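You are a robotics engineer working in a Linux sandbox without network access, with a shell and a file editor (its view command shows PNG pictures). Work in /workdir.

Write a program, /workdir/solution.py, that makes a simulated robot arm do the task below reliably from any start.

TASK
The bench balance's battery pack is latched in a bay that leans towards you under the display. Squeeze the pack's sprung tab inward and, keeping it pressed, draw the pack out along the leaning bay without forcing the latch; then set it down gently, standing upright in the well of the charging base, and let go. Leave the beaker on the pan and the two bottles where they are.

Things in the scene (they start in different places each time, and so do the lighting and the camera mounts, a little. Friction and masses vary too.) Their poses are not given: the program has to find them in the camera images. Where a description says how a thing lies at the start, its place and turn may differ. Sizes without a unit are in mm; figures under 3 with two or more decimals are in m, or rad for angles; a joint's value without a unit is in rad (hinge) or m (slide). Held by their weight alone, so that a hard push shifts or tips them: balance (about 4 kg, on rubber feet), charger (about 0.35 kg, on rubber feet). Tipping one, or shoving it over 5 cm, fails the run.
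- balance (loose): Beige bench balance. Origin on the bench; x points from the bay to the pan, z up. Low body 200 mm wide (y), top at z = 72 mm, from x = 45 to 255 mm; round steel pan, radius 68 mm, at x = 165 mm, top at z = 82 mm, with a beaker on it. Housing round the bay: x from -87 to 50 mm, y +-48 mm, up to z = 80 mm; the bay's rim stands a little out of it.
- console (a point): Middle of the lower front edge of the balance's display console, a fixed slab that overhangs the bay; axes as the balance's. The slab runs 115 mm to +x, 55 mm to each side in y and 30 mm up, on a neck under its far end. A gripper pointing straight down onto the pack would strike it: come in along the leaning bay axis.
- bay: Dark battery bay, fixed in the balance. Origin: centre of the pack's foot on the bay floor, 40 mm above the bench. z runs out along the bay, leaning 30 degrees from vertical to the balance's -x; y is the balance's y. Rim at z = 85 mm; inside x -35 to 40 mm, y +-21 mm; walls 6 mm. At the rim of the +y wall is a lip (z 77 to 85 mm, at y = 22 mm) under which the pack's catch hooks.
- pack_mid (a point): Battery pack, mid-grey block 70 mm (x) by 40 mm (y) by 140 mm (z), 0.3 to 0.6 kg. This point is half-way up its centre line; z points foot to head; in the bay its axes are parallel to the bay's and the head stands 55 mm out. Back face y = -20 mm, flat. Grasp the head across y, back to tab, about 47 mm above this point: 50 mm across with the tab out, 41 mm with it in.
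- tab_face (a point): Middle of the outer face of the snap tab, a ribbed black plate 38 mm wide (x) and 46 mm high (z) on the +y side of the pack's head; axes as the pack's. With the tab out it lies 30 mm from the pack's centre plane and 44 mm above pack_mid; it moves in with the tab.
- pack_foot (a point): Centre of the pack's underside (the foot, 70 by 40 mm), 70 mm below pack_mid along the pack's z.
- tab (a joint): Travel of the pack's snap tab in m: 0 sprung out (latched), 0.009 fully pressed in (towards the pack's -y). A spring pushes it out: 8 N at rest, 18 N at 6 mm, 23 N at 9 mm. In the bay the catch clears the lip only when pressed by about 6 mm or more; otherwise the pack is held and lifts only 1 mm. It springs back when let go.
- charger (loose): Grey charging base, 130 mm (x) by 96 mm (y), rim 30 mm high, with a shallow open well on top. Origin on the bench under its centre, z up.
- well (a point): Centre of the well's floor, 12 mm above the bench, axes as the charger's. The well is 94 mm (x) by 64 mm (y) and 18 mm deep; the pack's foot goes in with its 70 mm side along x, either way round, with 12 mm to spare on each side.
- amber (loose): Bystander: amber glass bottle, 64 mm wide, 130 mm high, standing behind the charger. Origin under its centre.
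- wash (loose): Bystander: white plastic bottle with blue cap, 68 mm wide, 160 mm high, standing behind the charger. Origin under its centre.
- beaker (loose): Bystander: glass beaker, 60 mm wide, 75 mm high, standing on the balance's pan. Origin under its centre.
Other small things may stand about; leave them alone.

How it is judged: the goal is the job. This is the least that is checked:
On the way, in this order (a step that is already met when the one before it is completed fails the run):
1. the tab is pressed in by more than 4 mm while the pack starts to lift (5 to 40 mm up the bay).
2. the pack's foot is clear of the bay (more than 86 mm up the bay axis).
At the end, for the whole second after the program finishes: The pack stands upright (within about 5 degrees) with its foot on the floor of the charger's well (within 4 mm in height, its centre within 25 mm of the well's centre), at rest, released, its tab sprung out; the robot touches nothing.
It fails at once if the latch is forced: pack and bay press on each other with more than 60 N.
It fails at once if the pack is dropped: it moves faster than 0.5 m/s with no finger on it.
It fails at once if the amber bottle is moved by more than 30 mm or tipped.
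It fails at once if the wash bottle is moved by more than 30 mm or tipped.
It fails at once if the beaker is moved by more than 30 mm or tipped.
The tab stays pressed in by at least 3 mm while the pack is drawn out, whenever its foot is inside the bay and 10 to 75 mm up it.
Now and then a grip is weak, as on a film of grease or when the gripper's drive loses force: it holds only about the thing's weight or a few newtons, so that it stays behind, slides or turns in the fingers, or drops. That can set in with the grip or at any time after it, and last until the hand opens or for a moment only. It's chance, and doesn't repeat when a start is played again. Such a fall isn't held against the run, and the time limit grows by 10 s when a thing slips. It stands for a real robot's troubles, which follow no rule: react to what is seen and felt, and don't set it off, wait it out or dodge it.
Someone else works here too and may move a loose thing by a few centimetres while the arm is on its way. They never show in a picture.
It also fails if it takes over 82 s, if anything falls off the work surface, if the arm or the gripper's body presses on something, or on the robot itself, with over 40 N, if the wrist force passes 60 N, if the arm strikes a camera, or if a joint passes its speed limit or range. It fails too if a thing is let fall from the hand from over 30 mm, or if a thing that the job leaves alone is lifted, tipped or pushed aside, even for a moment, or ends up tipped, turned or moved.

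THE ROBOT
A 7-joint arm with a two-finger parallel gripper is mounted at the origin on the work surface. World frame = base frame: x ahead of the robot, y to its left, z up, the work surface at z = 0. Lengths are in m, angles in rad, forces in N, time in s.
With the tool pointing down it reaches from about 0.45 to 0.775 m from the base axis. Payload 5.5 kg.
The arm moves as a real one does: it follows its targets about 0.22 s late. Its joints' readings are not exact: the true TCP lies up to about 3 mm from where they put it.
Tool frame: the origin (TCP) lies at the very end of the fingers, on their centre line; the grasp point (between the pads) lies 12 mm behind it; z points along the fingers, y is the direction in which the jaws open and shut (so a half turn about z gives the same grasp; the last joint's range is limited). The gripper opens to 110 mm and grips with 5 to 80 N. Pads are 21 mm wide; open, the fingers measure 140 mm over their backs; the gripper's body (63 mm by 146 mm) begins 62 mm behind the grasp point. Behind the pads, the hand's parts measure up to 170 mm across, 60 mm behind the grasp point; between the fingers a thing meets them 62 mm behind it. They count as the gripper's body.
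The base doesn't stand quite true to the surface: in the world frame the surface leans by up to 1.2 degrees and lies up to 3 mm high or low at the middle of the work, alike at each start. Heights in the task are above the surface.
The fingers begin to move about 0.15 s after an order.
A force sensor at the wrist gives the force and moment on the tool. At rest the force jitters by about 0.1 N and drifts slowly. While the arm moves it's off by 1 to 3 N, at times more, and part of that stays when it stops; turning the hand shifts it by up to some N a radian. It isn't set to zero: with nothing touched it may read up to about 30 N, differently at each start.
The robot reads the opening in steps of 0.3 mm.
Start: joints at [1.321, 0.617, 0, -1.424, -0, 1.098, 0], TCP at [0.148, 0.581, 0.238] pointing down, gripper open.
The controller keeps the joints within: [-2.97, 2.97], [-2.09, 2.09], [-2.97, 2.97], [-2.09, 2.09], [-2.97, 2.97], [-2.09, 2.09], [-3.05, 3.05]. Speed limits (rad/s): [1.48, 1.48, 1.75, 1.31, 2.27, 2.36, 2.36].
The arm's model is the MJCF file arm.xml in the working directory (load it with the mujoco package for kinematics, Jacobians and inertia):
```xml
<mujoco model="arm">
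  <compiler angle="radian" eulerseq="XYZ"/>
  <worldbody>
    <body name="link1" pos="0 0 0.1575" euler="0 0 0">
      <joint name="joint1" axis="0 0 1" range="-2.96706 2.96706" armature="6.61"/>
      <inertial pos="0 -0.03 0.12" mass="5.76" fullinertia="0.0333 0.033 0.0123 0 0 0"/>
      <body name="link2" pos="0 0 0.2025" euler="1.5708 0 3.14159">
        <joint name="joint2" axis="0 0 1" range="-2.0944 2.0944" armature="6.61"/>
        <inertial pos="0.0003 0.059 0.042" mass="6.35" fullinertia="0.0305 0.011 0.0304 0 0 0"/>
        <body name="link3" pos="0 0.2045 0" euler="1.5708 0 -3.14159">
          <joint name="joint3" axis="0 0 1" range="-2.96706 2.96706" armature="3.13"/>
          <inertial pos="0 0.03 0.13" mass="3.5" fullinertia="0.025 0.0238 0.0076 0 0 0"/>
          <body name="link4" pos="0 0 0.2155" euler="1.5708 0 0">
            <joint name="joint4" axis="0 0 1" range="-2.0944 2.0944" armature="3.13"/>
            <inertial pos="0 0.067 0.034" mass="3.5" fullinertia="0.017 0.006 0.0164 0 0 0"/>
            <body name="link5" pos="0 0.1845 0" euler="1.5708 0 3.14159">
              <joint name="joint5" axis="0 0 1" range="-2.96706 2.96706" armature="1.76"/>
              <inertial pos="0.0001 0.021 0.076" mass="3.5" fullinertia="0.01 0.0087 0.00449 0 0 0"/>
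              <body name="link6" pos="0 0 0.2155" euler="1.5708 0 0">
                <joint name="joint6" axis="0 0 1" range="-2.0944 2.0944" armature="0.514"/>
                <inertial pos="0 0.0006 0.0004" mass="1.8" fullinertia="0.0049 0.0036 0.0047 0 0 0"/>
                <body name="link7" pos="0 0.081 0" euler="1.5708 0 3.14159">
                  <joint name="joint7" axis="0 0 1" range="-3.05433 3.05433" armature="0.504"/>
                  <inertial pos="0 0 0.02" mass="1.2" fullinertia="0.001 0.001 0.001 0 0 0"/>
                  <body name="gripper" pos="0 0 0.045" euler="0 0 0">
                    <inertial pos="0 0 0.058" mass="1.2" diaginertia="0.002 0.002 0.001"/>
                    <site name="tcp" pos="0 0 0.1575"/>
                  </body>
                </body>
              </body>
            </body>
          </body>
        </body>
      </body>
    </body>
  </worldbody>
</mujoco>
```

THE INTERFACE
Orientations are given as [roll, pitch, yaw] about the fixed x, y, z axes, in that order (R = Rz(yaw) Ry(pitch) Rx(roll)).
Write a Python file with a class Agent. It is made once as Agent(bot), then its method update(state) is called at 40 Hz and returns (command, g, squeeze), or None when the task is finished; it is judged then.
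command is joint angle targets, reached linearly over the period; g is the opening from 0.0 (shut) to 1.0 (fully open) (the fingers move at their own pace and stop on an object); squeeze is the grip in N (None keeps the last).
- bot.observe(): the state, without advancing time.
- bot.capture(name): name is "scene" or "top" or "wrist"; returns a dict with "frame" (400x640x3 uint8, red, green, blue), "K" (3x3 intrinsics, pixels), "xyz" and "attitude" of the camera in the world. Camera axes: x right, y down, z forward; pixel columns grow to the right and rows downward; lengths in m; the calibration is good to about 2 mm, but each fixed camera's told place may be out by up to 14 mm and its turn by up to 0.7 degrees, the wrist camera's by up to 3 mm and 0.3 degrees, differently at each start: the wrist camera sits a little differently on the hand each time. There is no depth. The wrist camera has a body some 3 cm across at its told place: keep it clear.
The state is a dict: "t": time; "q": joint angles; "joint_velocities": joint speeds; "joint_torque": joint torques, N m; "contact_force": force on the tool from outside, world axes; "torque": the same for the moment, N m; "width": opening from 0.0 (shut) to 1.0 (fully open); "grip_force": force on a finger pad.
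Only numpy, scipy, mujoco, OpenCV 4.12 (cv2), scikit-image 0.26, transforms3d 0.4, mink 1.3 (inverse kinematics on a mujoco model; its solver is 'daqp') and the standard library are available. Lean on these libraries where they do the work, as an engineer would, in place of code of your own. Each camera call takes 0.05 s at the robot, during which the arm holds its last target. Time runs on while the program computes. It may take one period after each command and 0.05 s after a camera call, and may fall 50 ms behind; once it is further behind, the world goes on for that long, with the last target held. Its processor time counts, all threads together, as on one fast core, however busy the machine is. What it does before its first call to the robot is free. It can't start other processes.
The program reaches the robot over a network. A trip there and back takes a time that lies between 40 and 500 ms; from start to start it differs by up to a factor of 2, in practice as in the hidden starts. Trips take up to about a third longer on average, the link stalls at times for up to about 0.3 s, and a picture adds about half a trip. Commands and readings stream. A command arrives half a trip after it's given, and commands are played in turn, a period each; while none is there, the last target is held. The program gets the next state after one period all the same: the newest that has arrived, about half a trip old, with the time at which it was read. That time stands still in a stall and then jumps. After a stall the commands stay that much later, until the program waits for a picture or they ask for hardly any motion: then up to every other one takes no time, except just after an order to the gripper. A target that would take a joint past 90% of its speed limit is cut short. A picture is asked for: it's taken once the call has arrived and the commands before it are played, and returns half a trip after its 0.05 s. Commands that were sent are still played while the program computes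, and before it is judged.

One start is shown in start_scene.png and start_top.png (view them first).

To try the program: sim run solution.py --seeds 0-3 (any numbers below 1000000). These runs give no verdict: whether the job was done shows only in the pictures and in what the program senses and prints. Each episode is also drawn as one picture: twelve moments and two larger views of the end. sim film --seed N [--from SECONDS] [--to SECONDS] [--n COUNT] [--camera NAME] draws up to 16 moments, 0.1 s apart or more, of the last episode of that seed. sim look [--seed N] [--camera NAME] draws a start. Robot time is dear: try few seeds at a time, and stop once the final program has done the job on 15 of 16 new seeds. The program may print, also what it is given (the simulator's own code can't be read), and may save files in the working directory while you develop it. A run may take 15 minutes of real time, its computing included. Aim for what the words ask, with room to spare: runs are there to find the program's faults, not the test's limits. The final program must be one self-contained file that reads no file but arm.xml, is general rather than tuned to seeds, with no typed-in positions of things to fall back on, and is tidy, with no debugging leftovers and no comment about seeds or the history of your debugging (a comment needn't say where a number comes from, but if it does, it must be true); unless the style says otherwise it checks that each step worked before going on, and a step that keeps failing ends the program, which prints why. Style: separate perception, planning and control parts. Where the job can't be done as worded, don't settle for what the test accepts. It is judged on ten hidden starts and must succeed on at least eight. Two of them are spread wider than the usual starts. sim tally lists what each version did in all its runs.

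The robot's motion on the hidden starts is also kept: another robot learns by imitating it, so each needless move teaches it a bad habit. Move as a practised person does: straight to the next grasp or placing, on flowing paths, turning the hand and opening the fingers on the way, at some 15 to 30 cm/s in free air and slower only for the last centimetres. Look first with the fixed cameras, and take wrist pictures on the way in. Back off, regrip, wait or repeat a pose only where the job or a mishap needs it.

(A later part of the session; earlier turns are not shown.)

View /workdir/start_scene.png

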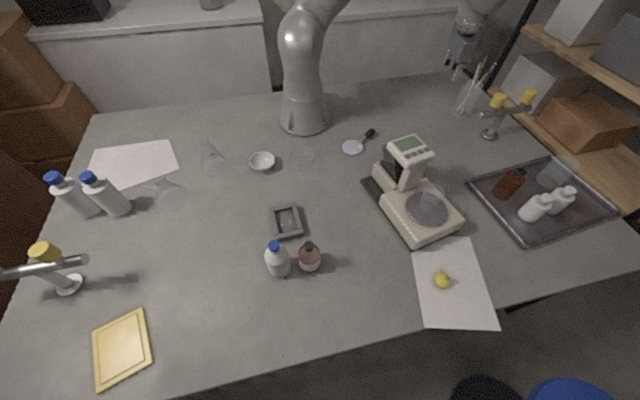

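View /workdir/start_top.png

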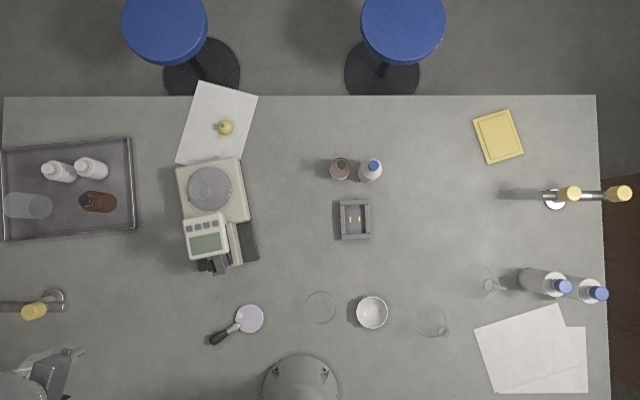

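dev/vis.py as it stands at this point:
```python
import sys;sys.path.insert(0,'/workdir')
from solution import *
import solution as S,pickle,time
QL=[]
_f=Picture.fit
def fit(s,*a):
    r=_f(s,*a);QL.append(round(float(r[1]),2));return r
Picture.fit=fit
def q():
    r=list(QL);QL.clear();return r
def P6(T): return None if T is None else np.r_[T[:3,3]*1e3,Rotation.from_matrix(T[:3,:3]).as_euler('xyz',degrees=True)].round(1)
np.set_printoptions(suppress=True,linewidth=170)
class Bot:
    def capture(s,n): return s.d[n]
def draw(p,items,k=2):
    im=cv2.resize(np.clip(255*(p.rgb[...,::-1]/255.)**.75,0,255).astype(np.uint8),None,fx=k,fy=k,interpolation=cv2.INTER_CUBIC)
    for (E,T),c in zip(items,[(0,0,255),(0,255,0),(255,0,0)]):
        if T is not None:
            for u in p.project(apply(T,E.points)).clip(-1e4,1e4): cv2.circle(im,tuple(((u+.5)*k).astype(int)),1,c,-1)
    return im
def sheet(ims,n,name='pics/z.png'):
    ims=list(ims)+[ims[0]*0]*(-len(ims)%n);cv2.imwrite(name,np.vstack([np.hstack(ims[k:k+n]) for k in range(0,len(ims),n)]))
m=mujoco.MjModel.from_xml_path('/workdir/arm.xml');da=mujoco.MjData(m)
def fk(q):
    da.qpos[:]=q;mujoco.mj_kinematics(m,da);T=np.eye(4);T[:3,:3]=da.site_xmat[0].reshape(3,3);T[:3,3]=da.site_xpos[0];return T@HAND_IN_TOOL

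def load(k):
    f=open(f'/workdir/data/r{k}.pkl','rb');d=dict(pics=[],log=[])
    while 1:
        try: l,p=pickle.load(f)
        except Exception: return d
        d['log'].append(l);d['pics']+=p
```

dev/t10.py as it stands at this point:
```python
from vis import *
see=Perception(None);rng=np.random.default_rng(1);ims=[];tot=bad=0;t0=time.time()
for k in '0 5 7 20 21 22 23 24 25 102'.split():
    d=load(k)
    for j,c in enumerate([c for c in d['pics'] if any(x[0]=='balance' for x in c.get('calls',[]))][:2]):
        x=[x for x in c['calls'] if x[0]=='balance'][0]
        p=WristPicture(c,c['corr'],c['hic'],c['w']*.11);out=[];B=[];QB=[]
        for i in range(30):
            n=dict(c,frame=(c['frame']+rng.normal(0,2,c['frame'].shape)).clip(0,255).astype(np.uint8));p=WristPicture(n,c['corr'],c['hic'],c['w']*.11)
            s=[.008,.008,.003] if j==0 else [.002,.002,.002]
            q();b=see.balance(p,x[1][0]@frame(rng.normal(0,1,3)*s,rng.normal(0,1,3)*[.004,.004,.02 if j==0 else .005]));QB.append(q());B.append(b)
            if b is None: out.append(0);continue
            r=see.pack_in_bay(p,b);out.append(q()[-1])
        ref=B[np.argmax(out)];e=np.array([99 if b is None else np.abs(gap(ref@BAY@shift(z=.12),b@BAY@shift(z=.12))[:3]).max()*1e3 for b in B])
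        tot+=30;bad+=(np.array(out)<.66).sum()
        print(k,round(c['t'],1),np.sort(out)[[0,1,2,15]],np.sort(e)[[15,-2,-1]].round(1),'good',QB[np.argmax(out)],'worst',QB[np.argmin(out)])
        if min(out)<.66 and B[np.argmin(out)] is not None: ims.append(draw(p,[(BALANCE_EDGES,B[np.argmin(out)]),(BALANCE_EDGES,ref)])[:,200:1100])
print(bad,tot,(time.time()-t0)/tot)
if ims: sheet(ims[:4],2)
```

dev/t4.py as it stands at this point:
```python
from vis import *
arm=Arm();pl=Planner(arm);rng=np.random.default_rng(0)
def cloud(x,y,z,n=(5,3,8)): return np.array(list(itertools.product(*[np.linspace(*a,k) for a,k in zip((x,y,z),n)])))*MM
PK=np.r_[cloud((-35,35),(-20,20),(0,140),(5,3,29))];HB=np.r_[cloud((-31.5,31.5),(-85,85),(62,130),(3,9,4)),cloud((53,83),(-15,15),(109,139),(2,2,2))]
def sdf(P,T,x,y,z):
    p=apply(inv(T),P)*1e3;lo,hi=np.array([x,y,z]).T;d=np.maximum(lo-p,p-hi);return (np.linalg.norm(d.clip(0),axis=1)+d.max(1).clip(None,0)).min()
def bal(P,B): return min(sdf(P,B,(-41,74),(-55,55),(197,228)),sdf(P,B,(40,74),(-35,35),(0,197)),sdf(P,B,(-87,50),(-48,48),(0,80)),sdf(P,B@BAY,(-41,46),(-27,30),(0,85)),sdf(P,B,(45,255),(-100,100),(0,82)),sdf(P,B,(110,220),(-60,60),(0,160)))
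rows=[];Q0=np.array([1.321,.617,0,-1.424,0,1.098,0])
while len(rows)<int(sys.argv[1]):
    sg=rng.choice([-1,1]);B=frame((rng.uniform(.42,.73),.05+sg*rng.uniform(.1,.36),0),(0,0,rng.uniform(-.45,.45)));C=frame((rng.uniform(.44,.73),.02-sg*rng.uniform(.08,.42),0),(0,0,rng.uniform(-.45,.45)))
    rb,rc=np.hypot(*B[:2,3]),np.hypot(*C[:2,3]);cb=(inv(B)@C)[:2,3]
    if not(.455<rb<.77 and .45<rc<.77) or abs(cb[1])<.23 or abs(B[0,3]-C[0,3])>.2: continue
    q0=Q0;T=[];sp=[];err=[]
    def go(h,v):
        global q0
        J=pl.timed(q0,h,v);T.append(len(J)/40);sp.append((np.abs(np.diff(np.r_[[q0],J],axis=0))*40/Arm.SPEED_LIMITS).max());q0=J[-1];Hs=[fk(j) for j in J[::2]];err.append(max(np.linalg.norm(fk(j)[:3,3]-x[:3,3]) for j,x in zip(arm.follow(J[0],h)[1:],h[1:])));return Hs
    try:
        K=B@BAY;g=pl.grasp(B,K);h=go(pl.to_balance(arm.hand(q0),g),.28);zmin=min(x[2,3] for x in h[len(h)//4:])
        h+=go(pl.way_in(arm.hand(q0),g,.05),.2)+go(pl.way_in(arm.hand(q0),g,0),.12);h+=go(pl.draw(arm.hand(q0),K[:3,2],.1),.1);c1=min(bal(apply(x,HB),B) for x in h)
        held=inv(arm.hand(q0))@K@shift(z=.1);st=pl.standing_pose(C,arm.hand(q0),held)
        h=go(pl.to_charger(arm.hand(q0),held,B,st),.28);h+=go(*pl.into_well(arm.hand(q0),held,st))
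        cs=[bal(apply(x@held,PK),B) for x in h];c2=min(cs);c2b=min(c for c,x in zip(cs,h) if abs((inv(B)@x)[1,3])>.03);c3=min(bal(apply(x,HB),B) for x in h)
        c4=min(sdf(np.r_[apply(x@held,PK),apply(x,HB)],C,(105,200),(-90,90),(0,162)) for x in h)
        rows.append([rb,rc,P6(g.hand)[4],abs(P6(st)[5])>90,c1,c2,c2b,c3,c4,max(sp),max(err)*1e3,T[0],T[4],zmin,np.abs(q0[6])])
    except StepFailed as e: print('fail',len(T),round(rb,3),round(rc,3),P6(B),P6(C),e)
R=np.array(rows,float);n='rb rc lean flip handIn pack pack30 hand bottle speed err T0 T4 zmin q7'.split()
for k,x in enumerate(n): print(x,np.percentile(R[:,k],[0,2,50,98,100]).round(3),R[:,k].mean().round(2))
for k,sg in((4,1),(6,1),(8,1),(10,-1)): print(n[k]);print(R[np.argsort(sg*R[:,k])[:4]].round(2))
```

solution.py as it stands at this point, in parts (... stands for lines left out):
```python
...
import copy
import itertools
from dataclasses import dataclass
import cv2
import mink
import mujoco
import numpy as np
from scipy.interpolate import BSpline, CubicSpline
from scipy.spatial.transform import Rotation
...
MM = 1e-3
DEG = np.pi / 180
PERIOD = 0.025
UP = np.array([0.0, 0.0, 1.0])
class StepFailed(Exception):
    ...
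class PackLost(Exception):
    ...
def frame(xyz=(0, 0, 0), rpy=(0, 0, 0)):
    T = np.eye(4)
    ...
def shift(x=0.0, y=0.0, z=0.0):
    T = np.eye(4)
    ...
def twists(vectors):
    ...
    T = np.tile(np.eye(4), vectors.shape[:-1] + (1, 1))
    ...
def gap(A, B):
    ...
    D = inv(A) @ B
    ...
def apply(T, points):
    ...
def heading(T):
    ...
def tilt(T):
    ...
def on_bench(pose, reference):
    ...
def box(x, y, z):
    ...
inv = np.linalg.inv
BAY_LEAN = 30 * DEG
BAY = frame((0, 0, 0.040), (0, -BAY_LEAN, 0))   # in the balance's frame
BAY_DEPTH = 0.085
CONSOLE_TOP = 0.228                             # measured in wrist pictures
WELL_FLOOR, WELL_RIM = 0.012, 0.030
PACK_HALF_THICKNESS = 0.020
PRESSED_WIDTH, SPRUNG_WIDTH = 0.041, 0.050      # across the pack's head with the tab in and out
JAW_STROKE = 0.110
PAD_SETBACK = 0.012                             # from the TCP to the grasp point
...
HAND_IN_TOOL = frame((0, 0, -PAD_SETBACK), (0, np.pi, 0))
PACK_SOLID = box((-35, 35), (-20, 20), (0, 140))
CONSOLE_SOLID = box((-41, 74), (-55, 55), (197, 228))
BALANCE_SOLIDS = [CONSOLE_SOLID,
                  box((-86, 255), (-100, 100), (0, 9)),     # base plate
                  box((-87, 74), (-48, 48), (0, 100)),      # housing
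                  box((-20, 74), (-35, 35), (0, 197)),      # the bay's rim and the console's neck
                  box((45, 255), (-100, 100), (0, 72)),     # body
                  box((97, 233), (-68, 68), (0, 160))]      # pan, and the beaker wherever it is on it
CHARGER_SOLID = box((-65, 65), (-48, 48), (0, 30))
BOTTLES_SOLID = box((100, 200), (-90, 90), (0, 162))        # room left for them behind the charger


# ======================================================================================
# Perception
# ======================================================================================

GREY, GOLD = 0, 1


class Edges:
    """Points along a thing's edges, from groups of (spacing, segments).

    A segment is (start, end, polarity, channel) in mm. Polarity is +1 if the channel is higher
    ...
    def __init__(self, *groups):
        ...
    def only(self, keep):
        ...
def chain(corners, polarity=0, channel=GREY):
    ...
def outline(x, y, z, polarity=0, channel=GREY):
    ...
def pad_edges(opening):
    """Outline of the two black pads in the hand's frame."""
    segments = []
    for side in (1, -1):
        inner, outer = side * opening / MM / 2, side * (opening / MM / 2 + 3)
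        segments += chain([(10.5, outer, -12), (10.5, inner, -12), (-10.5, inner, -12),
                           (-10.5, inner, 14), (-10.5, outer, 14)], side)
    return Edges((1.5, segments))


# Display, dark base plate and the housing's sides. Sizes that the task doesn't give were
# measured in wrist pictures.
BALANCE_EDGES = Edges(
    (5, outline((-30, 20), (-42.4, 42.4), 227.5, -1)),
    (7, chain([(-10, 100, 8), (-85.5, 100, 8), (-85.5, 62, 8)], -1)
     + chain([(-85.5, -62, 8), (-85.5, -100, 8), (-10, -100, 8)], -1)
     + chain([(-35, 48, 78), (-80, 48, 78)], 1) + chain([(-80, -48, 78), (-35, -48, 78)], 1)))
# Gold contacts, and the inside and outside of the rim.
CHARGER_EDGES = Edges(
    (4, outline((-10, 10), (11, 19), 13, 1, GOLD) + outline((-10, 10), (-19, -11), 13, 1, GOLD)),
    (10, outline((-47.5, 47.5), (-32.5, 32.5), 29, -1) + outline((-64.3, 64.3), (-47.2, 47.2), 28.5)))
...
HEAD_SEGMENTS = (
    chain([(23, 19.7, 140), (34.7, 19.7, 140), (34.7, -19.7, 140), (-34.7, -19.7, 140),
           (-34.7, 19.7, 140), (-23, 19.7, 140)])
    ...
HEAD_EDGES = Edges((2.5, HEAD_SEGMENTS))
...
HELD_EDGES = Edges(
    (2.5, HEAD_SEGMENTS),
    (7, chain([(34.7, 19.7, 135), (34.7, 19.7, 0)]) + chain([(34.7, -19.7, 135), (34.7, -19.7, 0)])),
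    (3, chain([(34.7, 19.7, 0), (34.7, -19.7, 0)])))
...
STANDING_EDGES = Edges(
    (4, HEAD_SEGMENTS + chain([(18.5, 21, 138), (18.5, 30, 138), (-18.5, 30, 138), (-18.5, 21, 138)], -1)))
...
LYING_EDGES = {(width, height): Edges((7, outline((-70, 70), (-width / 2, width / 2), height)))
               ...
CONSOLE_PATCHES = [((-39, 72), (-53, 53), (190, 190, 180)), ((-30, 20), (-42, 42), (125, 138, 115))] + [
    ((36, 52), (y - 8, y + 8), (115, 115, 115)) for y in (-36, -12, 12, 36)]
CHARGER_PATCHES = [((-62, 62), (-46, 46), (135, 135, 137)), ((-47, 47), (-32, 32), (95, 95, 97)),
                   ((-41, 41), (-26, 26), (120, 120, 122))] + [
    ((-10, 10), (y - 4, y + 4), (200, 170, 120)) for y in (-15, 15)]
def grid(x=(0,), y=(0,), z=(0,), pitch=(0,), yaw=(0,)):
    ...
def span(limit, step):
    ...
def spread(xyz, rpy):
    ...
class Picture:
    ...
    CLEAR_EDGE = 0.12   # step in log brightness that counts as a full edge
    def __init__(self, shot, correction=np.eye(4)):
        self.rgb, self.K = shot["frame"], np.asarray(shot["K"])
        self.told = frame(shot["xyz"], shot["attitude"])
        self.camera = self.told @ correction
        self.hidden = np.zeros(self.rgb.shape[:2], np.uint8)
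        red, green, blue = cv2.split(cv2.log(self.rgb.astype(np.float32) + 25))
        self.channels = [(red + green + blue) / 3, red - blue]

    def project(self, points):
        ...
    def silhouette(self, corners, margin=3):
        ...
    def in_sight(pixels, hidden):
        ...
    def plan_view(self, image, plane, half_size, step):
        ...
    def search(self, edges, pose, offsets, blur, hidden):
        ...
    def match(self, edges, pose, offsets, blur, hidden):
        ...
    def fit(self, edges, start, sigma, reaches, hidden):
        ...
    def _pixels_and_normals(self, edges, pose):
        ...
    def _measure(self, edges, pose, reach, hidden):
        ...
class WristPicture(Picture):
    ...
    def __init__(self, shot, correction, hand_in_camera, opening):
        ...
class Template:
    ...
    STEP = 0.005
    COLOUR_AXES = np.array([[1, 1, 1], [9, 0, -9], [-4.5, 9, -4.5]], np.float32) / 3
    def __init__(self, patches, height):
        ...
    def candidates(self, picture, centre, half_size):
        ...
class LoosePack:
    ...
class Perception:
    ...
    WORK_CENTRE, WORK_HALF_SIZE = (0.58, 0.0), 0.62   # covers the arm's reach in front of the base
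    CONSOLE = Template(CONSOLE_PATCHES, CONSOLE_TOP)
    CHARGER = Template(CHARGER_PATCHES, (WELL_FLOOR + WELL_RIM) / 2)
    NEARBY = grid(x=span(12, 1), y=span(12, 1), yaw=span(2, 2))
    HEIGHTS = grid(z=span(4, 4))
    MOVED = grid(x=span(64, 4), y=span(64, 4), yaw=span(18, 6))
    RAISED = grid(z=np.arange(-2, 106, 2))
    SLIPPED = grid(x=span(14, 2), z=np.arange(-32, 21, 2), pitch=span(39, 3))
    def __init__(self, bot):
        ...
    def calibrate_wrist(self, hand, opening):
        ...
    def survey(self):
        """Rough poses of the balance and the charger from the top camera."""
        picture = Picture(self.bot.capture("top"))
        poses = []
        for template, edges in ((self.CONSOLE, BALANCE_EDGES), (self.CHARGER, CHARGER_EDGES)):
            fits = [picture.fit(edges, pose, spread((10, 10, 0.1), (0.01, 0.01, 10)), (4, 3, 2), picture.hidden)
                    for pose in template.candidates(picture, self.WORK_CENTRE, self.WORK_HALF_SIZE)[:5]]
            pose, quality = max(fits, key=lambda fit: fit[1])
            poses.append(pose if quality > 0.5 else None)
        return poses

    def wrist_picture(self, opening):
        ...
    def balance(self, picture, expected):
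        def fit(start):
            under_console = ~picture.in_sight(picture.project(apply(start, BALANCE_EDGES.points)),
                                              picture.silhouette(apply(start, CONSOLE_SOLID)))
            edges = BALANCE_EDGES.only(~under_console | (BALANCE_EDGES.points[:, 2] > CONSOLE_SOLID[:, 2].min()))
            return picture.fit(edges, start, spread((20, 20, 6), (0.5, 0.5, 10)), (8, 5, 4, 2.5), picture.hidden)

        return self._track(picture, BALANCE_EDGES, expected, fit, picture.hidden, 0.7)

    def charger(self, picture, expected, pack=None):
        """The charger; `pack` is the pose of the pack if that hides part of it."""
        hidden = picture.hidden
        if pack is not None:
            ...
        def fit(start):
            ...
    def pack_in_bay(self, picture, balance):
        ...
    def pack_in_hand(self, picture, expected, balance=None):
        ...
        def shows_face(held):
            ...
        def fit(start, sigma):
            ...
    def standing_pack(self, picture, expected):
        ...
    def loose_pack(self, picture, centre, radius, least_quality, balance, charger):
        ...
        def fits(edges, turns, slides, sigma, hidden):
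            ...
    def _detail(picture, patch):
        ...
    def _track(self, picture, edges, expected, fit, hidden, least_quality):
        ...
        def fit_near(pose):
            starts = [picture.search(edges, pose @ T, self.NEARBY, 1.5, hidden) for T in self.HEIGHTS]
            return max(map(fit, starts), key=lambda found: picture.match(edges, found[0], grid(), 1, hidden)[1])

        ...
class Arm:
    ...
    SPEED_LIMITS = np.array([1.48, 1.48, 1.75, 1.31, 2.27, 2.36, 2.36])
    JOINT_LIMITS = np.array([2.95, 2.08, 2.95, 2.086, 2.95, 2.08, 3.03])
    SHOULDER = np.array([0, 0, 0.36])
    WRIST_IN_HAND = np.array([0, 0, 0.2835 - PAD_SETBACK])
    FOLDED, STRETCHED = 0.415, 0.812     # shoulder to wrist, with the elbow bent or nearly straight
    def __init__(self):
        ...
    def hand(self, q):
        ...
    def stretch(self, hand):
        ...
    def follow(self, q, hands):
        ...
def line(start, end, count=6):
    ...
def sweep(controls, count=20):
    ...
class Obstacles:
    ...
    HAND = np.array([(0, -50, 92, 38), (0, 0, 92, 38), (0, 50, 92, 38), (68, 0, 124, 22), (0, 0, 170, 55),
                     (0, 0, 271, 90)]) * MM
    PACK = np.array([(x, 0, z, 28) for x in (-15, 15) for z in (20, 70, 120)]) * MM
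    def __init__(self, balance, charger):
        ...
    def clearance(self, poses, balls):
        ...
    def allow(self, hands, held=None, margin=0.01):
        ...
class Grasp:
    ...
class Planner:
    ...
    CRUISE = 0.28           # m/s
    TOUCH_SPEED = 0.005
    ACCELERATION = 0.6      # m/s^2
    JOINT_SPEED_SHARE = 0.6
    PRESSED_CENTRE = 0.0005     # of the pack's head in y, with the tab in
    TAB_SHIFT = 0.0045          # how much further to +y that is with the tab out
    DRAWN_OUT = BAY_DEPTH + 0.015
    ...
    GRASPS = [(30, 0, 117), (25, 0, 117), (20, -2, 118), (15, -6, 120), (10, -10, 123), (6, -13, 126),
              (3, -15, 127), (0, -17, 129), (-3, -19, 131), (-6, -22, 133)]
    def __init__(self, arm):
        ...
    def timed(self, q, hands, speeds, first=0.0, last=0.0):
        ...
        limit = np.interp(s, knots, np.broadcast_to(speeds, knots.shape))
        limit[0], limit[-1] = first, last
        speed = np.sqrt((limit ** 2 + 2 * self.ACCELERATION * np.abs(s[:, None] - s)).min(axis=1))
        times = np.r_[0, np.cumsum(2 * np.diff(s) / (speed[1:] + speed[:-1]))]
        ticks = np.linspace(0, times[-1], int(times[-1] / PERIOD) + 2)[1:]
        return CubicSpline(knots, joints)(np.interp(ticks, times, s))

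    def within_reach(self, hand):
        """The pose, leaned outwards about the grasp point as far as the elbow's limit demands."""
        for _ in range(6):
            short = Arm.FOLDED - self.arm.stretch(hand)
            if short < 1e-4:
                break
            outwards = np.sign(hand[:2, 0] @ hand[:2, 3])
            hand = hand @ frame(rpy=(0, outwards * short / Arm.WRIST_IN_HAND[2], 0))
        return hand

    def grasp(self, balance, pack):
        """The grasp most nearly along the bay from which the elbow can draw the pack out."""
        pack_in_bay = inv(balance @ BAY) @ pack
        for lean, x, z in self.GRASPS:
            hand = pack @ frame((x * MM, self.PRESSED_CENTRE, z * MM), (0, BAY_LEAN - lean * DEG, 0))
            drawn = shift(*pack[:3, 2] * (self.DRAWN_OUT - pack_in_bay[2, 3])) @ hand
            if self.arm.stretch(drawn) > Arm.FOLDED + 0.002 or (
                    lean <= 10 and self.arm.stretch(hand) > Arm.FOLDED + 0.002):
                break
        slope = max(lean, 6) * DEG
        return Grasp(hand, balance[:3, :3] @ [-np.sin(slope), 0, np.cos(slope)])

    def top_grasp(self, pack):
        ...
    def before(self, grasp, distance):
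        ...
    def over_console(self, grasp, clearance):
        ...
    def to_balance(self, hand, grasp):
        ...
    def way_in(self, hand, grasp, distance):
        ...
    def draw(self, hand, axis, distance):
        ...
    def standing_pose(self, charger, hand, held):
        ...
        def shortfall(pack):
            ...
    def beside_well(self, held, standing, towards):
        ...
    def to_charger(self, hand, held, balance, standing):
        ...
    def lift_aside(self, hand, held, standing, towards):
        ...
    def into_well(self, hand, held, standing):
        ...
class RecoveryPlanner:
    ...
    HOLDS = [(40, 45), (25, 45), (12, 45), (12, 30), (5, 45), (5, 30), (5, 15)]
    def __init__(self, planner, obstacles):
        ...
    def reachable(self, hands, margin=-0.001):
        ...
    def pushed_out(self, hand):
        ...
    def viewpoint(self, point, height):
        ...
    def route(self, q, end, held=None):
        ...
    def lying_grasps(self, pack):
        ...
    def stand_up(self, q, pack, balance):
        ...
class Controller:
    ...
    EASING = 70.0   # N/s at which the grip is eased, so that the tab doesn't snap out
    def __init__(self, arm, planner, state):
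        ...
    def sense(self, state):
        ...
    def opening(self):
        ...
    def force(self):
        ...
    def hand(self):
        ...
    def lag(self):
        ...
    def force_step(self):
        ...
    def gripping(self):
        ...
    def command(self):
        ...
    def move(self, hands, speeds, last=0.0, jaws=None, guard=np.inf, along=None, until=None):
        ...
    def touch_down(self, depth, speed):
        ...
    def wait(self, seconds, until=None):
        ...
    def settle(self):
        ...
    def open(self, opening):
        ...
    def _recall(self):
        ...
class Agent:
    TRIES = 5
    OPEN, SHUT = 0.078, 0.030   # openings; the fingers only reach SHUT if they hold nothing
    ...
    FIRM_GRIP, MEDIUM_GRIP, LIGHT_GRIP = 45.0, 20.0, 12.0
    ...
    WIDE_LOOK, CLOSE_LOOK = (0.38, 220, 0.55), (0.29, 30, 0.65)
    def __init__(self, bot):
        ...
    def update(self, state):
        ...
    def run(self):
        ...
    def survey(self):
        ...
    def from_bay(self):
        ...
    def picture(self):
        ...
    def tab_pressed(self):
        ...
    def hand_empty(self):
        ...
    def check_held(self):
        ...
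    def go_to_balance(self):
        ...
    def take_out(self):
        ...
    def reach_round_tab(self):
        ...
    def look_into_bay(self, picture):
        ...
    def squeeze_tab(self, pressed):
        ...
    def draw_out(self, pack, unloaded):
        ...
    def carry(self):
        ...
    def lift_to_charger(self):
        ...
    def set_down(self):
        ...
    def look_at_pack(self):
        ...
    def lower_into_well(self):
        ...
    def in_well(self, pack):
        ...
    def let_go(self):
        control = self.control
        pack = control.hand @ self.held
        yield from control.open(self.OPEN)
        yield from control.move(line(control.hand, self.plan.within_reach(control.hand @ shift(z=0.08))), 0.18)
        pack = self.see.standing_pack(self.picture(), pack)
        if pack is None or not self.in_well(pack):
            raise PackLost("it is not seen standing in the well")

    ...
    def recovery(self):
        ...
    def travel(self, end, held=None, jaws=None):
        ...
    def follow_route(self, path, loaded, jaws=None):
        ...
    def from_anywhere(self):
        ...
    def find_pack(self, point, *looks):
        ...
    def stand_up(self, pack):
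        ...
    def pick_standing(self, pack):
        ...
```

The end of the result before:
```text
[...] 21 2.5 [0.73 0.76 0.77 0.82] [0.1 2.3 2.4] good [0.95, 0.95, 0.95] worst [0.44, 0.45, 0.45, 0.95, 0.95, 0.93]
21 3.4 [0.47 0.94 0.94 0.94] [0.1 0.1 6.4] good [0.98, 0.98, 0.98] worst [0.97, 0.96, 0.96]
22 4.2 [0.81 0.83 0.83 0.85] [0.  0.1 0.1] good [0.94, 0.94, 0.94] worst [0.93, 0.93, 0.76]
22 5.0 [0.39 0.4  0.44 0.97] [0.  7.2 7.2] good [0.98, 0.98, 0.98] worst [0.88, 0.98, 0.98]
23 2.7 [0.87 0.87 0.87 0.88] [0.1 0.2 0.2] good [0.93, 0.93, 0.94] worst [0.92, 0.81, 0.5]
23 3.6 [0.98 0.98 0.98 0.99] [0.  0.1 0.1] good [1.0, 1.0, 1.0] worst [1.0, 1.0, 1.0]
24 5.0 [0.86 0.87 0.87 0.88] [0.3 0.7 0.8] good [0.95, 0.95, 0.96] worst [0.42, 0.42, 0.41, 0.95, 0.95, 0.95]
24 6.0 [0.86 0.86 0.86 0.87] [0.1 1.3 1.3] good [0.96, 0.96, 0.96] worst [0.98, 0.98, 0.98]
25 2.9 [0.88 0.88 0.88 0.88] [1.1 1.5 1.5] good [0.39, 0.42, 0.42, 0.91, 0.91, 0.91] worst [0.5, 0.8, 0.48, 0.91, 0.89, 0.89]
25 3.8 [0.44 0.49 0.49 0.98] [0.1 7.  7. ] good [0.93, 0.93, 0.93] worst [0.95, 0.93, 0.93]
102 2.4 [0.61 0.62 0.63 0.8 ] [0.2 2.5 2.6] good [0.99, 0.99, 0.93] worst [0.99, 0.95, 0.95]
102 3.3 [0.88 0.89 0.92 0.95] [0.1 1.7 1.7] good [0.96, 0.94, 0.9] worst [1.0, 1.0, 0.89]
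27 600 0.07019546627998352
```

```bash
cd /workdir && python - <<'E'
s=open('solution.py').read()
s=s.replace("key=lambda found: picture.match(edges, found[0], grid(), 1, hidden)[1])","key=lambda found: found[1])")
open('solution.py','w').write(s)
E
python dev/t10.py | tail -1; python - <<'E'
s=open('/workdir/solution.py').read()
s=s.replace("GREY, GOLD = 0, 1","GREY, GOLD, GREEN = range(3)")
s=s.replace("    (5, outline((-30, 20), (-42.4, 42.4), 227.5, -1)),","    (5, outline((-30, 20), (-42.4, 42.4), 227.5, -1) + outline((-30, 20), (-42.4, 42.4), 227.5, 1, GREEN)),")
s=s.replace("[(red + green + blue) / 3, red - blue]","[(red + green + blue) / 3, red - blue, 2 * green - red - blue]")
open('/workdir/solution.py','w').write(s)
E
python dev/t10.py
```

```text
18 600 0.06545129776000977
0 2.7 [0.83 0.84 0.84 0.85] [0.2 0.3 0.3] good [0.94, 0.94, 0.95] worst [0.96, 0.96, 0.96]
0 3.7 [0.86 0.86 0.87 0.87] [0.1 0.1 0.3] good [1.0, 1.0, 1.0] worst [1.0, 1.0, 1.0]
5 4.4 [0.84 0.84 0.84 0.84] [0.  0.1 0.1] good [0.97, 0.97, 0.97] worst [0.97, 0.97, 0.97]
5 5.2 [1. 1. 1. 1.] [0.6 0.9 1.1] good [0.92, 0.92, 0.7] worst [0.92, 0.92, 0.7]
7 4.8 [0.87 0.87 0.87 0.88] [0.1 0.1 0.2] good [0.9, 0.9, 0.9] worst [0.92, 0.92, 0.92]
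7 5.6 [0.94 0.94 0.96 0.98] [0.  0.1 0.1] good [0.79, 0.79, 0.72, 0.79, 0.79, 0.72] worst [0.78, 0.78, 0.6, 0.78, 0.78, 0.6]
20 4.8 [0.83 0.83 0.83 0.85] [0.  0.1 0.1] good [0.97, 0.97, 0.97] worst [0.66, 0.42, 0.58, 0.96, 0.96, 0.96]
20 5.8 [0.88 0.88 0.88 0.91] [0.  0.1 0.1] good [0.94, 0.91, 0.74] worst [0.94, 0.94, 0.93]
21 2.5 [0.76 0.77 0.77 0.82] [0.1 2.  2.2] good [0.38, 0.49, 0.47, 0.93, 0.91, 0.93] worst [0.53, 0.52, 0.52, 0.95, 0.95, 0.96]
21 3.4 [0.94 0.94 0.94 0.94] [0.1 0.1 0.1] good [0.97, 0.97, 0.97] worst [0.98, 0.97, 0.98]
22 4.2 [0.81 0.83 0.83 0.85] [0.  0.1 0.1] good [0.91, 0.9, 0.91] worst [0.91, 0.91, 0.91]
22 5.0 [0.97 0.97 0.97 0.97] [0.  0.1 0.1] good [0.96, 0.96, 0.96] worst [0.96, 0.97, 0.97]
23 2.7 [0.87 0.87 0.87 0.88] [0.1 0.2 0.3] good [0.81, 0.82, 0.6, 0.81, 0.82, 0.8] worst [0.81, 0.81, 0.82, 0.81, 0.81, 0.82]
23 3.6 [0.98 0.98 0.98 0.99] [0.  0.1 1.6] good [0.98, 0.98, 0.98] worst [0.94, 0.94, 0.94]
24 5.0 [0.86 0.86 0.86 0.87] [0.2 0.7 0.8] good [0.96, 0.95, 0.95] worst [0.47, 0.44, 0.43, 0.94, 0.94, 0.94]
24 6.0 [0.86 0.86 0.87 0.87] [0.9 1.  1. ] good [0.95, 0.93, 0.95] worst [0.97, 0.96, 0.86]
25 2.9 [0.86 0.88 0.88 0.88] [0.2 1.4 1.4] good [0.36, 0.37, 0.19, 0.92, 0.91, 0.91] worst [0.91, 0.91, 0.9]
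25 3.8 [0.98 0.98 0.98 0.99] [0.  0.1 0.1] good [0.94, 0.94, 0.94] worst [0.92, 0.92, 0.92]
102 2.4 [0.77 0.78 0.78 0.8 ] [0.1 2.5 2.7] good [0.46, 0.41, 0.43, 0.97, 0.97, 0.97] worst [0.95, 0.95, 0.95]
102 3.3 [0.88 0.88 0.9  0.95] [0.2 1.5 1.6] good [0.91, 0.92, 0.86] worst [1.0, 1.0, 0.84]
0 600 0.09320515751838684
```

```bash
cd /workdir && sed -i 's/return self._track(picture, BALANCE_EDGES, expected, fit, picture.hidden, 0.7)/return self._track(picture, BALANCE_EDGES, expected, fit, picture.hidden, 0.6)/' solution.py && sed 's/^see=Perception(None);/Perception.HEIGHTS=grid();see=Perception(None);/' dev/t10.py > dev/t10b.py && python dev/t10b.py | cut -c1-70; cat > dev/t11.py <<'E'
from vis import *
import v44
b=Bot()
for f in [f's{i}' for i in range(12)]+'r20 r21 r22 r23 r24 r25 r102'.split():
    if f[0]=='s':
        d=pickle.load(open(f'data/{f}.pkl','rb'));b.d=d
    else: b.d={'top':[c for c in load(f[1:])['pics'] if c['name']=='top'][0]}
    q();B,C=Perception(b).survey();Q=q();B0,C0=v44.Perception(b).survey()
    print(f,P6(inv(B0)@B),Q[:5])
E
python dev/t11.py
```

```text
0 2.7 [0.83 0.84 0.84 0.85] [0.  0.1 0.2] good [0.94] worst [0.94]
0 3.7 [0.86 0.86 0.86 0.87] [1.4 1.4 1.5] good [0.96] worst [0.99]
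5 4.4 [0.84 0.84 0.84 0.84] [4.  4.  4.1] good [0.63, 0.8] worst [0.97
5 5.2 [0.14 0.2  0.26 1.  ] [0.6 4.4 4.7] good [0.92] worst [0.72, 0.1
7 4.8 [0.87 0.87 0.87 0.88] [0.1 0.1 0.1] good [0.9] worst [0.92]
7 5.6 [0.94 0.94 0.96 0.98] [0.  0.  0.1] good [0.79, 0.79] worst [0.7
20 4.8 [0.83 0.83 0.84 0.85] [0.  0.1 0.1] good [0.42, 0.97] worst [0.
20 5.8 [0.88 0.88 0.88 0.9 ] [0.1 0.1 0.1] good [0.91] worst [0.91]
21 2.5 [0.73 0.75 0.76 0.82] [0.  2.  2.2] good [0.97] worst [0.51, 0.
21 3.4 [0.94 0.94 0.94 0.94] [0.  0.1 0.2] good [0.93] worst [0.97]
22 4.2 [0.81 0.83 0.83 0.85] [0.1 0.1 0.1] good [0.9] worst [0.91]
22 5.0 [0.97 0.97 0.97 0.97] [0.  0.1 0.1] good [0.96] worst [0.97]
23 2.7 [0.87 0.87 0.87 0.88] [0.1 0.2 0.2] good [0.82, 0.82] worst [0.
23 3.6 [0.98 0.98 0.98 0.99] [0.  0.1 0.9] good [0.98] worst [0.94]
24 5.0 [0.86 0.86 0.86 0.87] [0.2 0.7 0.8] good [0.95] worst [0.44, 0.
24 6.0 [0.86 0.86 0.87 0.87] [1.  1.  1.1] good [0.95] worst [0.96]
25 2.9 [0.88 0.88 0.88 0.88] [0.9 1.4 1.4] good [0.37, 0.91] worst [0.
25 3.8 [0.98 0.98 0.98 0.99] [0.  0.1 0.1] good [0.94] worst [0.92]
102 2.4 [0.63 0.77 0.78 0.8 ] [0.1 2.5 2.6] good [0.41, 0.97] worst [0
102 3.3 [0.37 0.88 0.88 0.95] [0.2 1.6 7.5] good [0.92] worst [0.84, 0
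5 600 0.05739377538363139
s0 [ 0.  -0.1 -0.   0.  -0.  -0.4] [0.85, 0.85, 0.85, 0.0, 0.0]
s1 [-0. -0. -0.  0.  0.  0.] [0.91, 0.91, 0.9, 0.0, 0.11]
s2 [ 0.   0.3 -0.   0.   0.  -0.2] [0.68, 0.68, 0.66, 0.17, 0.15]
s3 [-0.  -0.  -0.  -0.  -0.  -0.1] [0.92, 0.91, 0.25, 0.12, 0.26]
s4 [-0.  0. -0. -0. -0.  0.] [0.85, 0.84, 0.85, 0.29, 0.0]
s5 [-0.   0.  -0.  -0.   0.  -0.1] [0.9, 0.91, 0.29, 0.19, 0.16]
s6 [ 0.   0.1 -0.   0.  -0.   0.1] [0.84, 0.86, 0.84, 0.3, 0.43]
s7 [-0.  0. -0.  0. -0. -0.] [0.89, 0.89, 0.22, 0.89, 0.28]
s8 [-0.  -0.1 -0.  -0.   0.  -0.1] [0.89, 0.89, 0.9, 0.32, 0.23]
s9 [ 0. -0. -0.  0.  0. -0.] [0.95, 0.95, 0.95, 0.0, 0.0]
s10 [-0.   0.  -0.   0.   0.  -0.2] [0.69, 0.68, 0.0, 0.13, 0.0]
s11 [-0.   0.  -0.   0.   0.  -0.2] [0.85, 0.86, 0.86, 0.0, 0.0]
r20 [-0.1 -0.2 -0.   0.   0.  -0.2] [0.61, 0.62, 0.0, 0.61, 0.07]
r21 [-0.   0.4  0.  -0.   0.  -0.2] [0.56, 0.56, 0.56, 0.0, 0.52]
r22 [ 0.  0. -0.  0.  0. -0.] [0.93, 0.93, 0.93, 0.26, 0.0]
r23 [ 0.   0.1 -0.   0.  -0.   0.2] [0.87, 0.87, 0.87, 0.0, 0.0]
r24 [-0. -0. -0.  0. -0. -0.] [0.74, 0.74, 0.36, 0.34, 0.73]
r25 [-0.  0. -0. -0.  0. -0.] [0.54, 0.54, 0.55, 0.29, 0.2]
r102 [ 0.   0.1 -0.  -0.  -0.  -0. ] [0.83, 0.83, 0.79, 0.28, 0.35]
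```

```bash
cd /workdir && python - <<'E'
s=open('solution.py').read()
old="""        for template, edges in ((self.CONSOLE, BALANCE_EDGES), (self.CHARGER, CHARGER_EDGES)):
"""
new="""        balance_edges = BALANCE_EDGES.only(BALANCE_EDGES.channel == GREY)   # the green is too faint from afar
        for template, edges in ((self.CONSOLE, balance_edges), (self.CHARGER, CHARGER_EDGES)):
"""
assert old in s
s=s.replace(old,new)
s=s.replace("# Display, dark base plate","# Green display, dark base plate")
old=s[s.index("    def within_reach("):s.index("    def grasp(")]
new='''    def within_reach(self, hand):
        """The pose, leaned out or in about the grasp point as far as the elbow's range demands."""
        for _ in range(6):
            stretch = self.arm.stretch(hand)
            short = np.clip(stretch, Arm.FOLDED, Arm.STRETCHED) - stretch
            if abs(short) < 1e-4:
                break
            outwards = np.sign(hand[:2, 0] @ hand[:2, 3])
            hand = hand @ frame(rpy=(0, outwards * short / Arm.WRIST_IN_HAND[2], 0))
        return hand

'''
s=s.replace(old,new)
open('solution.py','w').write(s)
t=open('dev/t4.py').read()
t=t.replace("        cs=[bal","        qq=q0;go(line(arm.hand(q0),pl.within_reach(arm.hand(q0)@shift(z=.08))),.18);q0=qq;go(pl.lift_aside(arm.hand(q0),held,st,B[:3,3]),.15);q0=qq;go(pl.lift_aside(arm.hand(q0),held,shift(*arm.hand(q0)[:3,2]*.09)@st,B[:3,3]),.15)\n        cs=[bal")
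open('dev/t4.py','w').write(t)
E
sed -i 's/Q\[:5\]/Q/' dev/t11.py; python dev/t11.py; python dev/t4.py 200
```

```text
s0 [0. 0. 0. 0. 0. 0.] [0.91, 0.91, 0.91, 0.0, 0.0, 0.91, 0.92, 0.92, 0.9, 0.46]
s1 [ 0. -0.  0.  0.  0. -0.] [1.0, 1.0, 0.99, 0.0, 0.18, 0.93, 0.93, 0.93, 0.89, 0.18]
s2 [0. 0. 0. 0. 0. 0.] [0.89, 0.9, 0.89, 0.27, 0.24, 0.82, 0.87, 0.86, 0.55, 0.59]
s3 [ 0.  0.  0. -0.  0.  0.] [0.96, 0.94, 0.42, 0.21, 0.43, 0.86, 0.88, 0.13, 0.17, 0.19]
s4 [0. 0. 0. 0. 0. 0.] [0.87, 0.8, 0.87, 0.49, 0.0, 0.79, 0.8, 0.89, 0.76, 0.21]
s5 [-0. -0.  0.  0.  0.  0.] [0.99, 0.99, 0.39, 0.3, 0.27, 0.81, 0.14, 0.23, 0.21, 0.15]
s6 [0. 0. 0. 0. 0. 0.] [0.94, 0.94, 0.93, 0.51, 0.5, 0.8, 0.79, 0.84, 0.52, 0.45]
s7 [-0. -0.  0. -0.  0. -0.] [0.93, 0.93, 0.34, 0.94, 0.46, 0.93, 0.93, 0.9, 0.18, 0.18]
s8 [ 0.  0.  0. -0.  0.  0.] [0.91, 0.9, 0.91, 0.55, 0.36, 0.82, 0.83, 0.28, 0.24, 0.35]
s9 [ 0.  0. -0.  0.  0.  0.] [1.0, 1.0, 1.0, 0.0, 0.0, 0.85, 0.83, 0.85, 0.75, 0.7]
s10 [-0.  0.  0.  0.  0.  0.] [0.87, 0.88, 0.0, 0.21, 0.0, 0.94, 0.94, 0.94, 0.95, 0.44]
s11 [-0.  0. -0. -0.  0.  0.] [0.89, 0.89, 0.88, 0.0, 0.0, 0.95, 0.96, 0.94, 0.76, 0.45]
r20 [-0.  0. -0.  0.  0.  0.] [0.95, 0.96, 0.0, 0.85, 0.09, 0.93, 0.94, 0.94, 0.22, 0.7]
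r21 [ 0.  0.  0. -0.  0.  0.] [0.88, 0.92, 0.9, 0.0, 0.42, 0.77, 0.74, 0.75, 0.48, 0.13]
r22 [-0.  0.  0.  0.  0. -0.] [1.0, 1.0, 1.0, 0.41, 0.0, 0.86, 0.87, 0.77, 0.85, 0.59]
r23 [-0.  0.  0.  0.  0. -0.] [0.94, 0.94, 0.94, 0.0, 0.0, 0.9, 0.9, 0.89, 0.89, 0.44]
r24 [ 0. -0.  0. -0.  0. -0.] [0.96, 0.96, 0.55, 0.53, 0.94, 0.96, 0.96, 0.96, 0.15, 0.14]
r25 [-0.  0.  0. -0.  0.  0.] [0.83, 0.83, 0.85, 0.47, 0.34, 0.76, 0.77, 0.72, 0.74, 0.38]
r102 [ 0.  0.  0. -0.  0. -0.] [0.87, 0.86, 0.47, 0.46, 0.55, 0.89, 0.89, 0.88, 0.17, 0.32]
fail 8 0.496 0.621 [437.2 233.3   0.    0.    0.   21.3] [613.6 -93.4   0.    0.    0.    2.7] the arm cannot reach [ 0.645 -0.027  0.27 ]
fail 8 0.477 0.64 [467.9 -94.7   0.    0.    0.   17.7] [570.2 290.3   0.    0.    0.   13.8] the arm cannot reach [0.617 0.245 0.27 ]
rb [0.457 0.487 0.632 0.755 0.768] 0.63
rc [0.455 0.484 0.651 0.749 0.766] 0.64
lean [-30.   -30.   -30.     0.06   6.  ] -23.59
flip [0. 0. 0. 1. 1.] 0.03
handIn [ 1.327  6.761 21.22  21.27  21.271] 16.72
pack [8.172 8.185 8.238 8.744 8.842] 8.31
pack30 [12.701 12.816 14.44  52.39  70.357] 19.87
hand [ 40.891  58.316  85.717  99.985 100.108] 83.96
bottle [15.048 36.119 70.003 70.015 70.015] 64.49
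speed [0.383 0.439 0.598 0.622 0.636] 0.58
err [0.074 0.083 0.119 0.151 0.154] 0.12
T0 [1.675 1.725 2.45  4.526 4.725] 2.86
T4 [1.3   1.574 2.388 3.076 3.3  ] 2.37
zmin [0.26  0.26  0.263 0.264 0.265] 0.26
q7 [0.003 0.011 0.386 1.825 2.909] 0.45
handIn
[[ 0.46  0.71  6.    1.    1.33  8.27 13.5  54.48 69.36  0.64  0.12  3.52  2.95  0.26  1.06]
 [ 0.48  0.66  6.    0.    4.44  8.23 14.62 64.61 15.05  0.59  0.12  2.2   2.48  0.26  0.79]
 [ 0.49  0.73  3.    1.    5.13  8.24 14.41 59.74 69.36  0.57  0.14  2.28  2.62  0.26  1.82]
 [ 0.48  0.55  3.    0.    5.14  8.24 13.95 58.77 18.19  0.6   0.12  3.58  1.78  0.26  0.23]]
pack30
[[  0.6    0.61 -25.     0.    15.15   8.19  12.7   83.18  70.01   0.6    0.13   3.55   1.82   0.26   0.51]
 [  0.58   0.63 -15.     0.     9.82   8.22  12.74  79.87  56.86   0.52   0.12   3.8    2.42   0.26   0.39]
 [  0.64   0.63 -30.     0.    21.22   8.19  12.76  88.62  70.01   0.6    0.1    3.78   2.     0.26   0.01]
 [  0.53   0.58 -10.     0.     8.9    8.23  12.79  65.96  50.04   0.6    0.1    4.2    2.15   0.26   0.01]]
bottle
[[ 0.48  0.66  6.    0.    4.44  8.23 14.62 64.61 15.05  0.59  0.12  2.2   2.48  0.26  0.79]
 [ 0.48  0.55  3.    0.    5.14  8.24 13.95 58.77 18.19  0.6   0.12  3.58  1.78  0.26  0.23]
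 [ 0.5   0.65  0.    0.    6.79  8.23 14.72 69.08 23.37  0.6   0.14  2.38  2.22  0.26  0.72]
 [ 0.51  0.67 -3.    0.    7.35  8.27 13.96 60.35 30.67  0.6   0.11  3.68  2.7   0.26  0.17]]
err
[[  0.6    0.74 -30.     0.    21.22   8.23  13.8   79.3   69.99   0.6    0.15   2.2    2.72   0.26   0.84]
 [  0.54   0.6  -10.     0.     8.96   8.2   14.2   68.09  45.59   0.6    0.15   2.28   1.78   0.26   0.43]
 [  0.53   0.68 -10.     0.     8.9    8.26  13.47  70.1   38.91   0.55   0.15   3.98   2.68   0.26   0.72]
 [  0.63   0.72 -30.     0.    21.26   8.18  14.5   80.15  70.01   0.6    0.15   2.38   2.25   0.26   0.12]]
```

```bash
cd /workdir && sed -e 's/\.455<rb<\.77 and \.45<rc<\.77/.46<rb<.77 and .6<rc<.78/' -e 's/;q0=qq;go(pl.lift_aside(arm.hand(q0),held,shift.*$//' -e 's/default_rng(0)/default_rng(3)/' -e 's/or abs(B\[0,3\]-C\[0,3\])>.2/or abs(B[0,3]-C[0,3])>.25/' dev/t4.py > dev/t4b.py && python dev/t4b.py 500 | head -24; awk 'length>120{print FNR}' solution.py
```

```text
fail 6 0.466 0.615 [440.2 152.8   0.    0.    0.   17.8] [ 529.  -314.     0.     0.     0.     1.5] the arm cannot reach [ 0.561 -0.308  0.206]
fail 6 0.483 0.612 [ 462.4 -138.1    0.     0.     0.   -10.3] [573.3 215.3   0.    0.    0.   20. ] the arm cannot reach [0.6   0.23  0.209]
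rb [0.461 0.476 0.634 0.753 0.769] 0.63
rc [0.601 0.602 0.679 0.77  0.779] 0.68
lean [-30. -30. -30.   6.   6.] -23.16
flip [0. 0. 0. 1. 1.] 0.06
handIn [ 2.909  4.449 21.22  21.271 21.272] 16.86
pack [8.167 8.173 8.237 8.735 8.888] 8.29
pack30 [12.536 12.866 14.223 46.913 71.797] 18.38
hand [ 38.921  51.232  83.192  99.961 100.197] 82.26
bottle [ 7.381 26.992 70.004 70.013 70.014] 64.46
speed [0.424 0.465 0.599 0.614 0.683] 0.59
err [0.073 0.08  0.116 0.15  2.201] 0.12
T0 [1.625 1.725 3.162 4.525 4.725] 3.05
T4 [1.425 1.575 2.412 3.175 3.4  ] 2.4
zmin [0.259 0.261 0.263 0.265 0.266] 0.26
q7 [0.    0.015 0.362 2.341 2.925] 0.47
handIn
[[ 0.46  0.62  6.    0.    2.91  8.45 22.75 74.47  7.38  0.59  0.12  3.18  2.12  0.26  0.67]
 [ 0.46  0.68  6.    1.    2.97  8.26 13.42 52.01 69.3   0.58  0.1   3.35  2.35  0.26  1.23]
 [ 0.46  0.64  6.    0.    3.8   8.23 13.95 54.35 10.04  0.6   0.12  2.2   2.52  0.26  0.55]
 [ 0.47  0.74  6.    1.    3.86  8.26 13.84 53.09 69.34  0.61  0.12  3.28  2.38  0.26  1.33]]
pack30
[[  0.61   0.65 -30.     0.    21.22   8.21  12.54  88.25  70.01   0.6    0.11   4.28   2.8    0.26   0.14]
```

```bash
cd /workdir && sed -i 's/self.plan.within_reach(control.hand @ shift(z=0.08))), 0.18)/self.plan.within_reach(shift(z=0.07) @ control.hand)), 0.18)/' solution.py && grep -n "shift(z=0.07) @ control.hand" solution.py && sed -i 's/within_reach(arm.hand(q0)@shift(z=.08))/within_reach(shift(z=.07)@arm.hand(q0))/' dev/t4b.py && python dev/t4b.py 500 | head -14
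```

```text
1174:        yield from control.move(line(control.hand, self.plan.within_reach(shift(z=0.07) @ control.hand)), 0.18)
fail 6 0.498 0.685 [432.5 247.4   0.    0.    0.   15.6] [ 637.1 -252.9    0.     0.     0.   -21.3] the arm cannot reach [ 0.617 -0.24   0.214]
fail 6 0.479 0.681 [451.7 160.9   0.    0.    0.   14.6] [ 653.1 -193.5    0.     0.     0.    17.6] the arm cannot reach [ 0.631 -0.195  0.218]
rb [0.461 0.473 0.634 0.753 0.769] 0.63
rc [0.601 0.602 0.679 0.77  0.779] 0.68
lean [-30. -30. -30.   6.   6.] -23.15
flip [0. 0. 0. 1. 1.] 0.06
handIn [ 2.909  4.449 21.22  21.271 21.272] 16.85
pack [8.167 8.173 8.237 8.735 8.888] 8.29
pack30 [12.536 12.866 14.223 46.913 71.797] 18.38
hand [ 38.921  51.232  83.192  99.961 100.197] 82.25
bottle [ 7.381 26.752 70.004 70.013 70.014] 64.43
speed [0.424 0.465 0.599 0.614 0.683] 0.59
err [0.073 0.08  0.118 0.15  2.201] 0.12
T0 [1.625 1.725 3.175 4.525 4.725] 3.05
```

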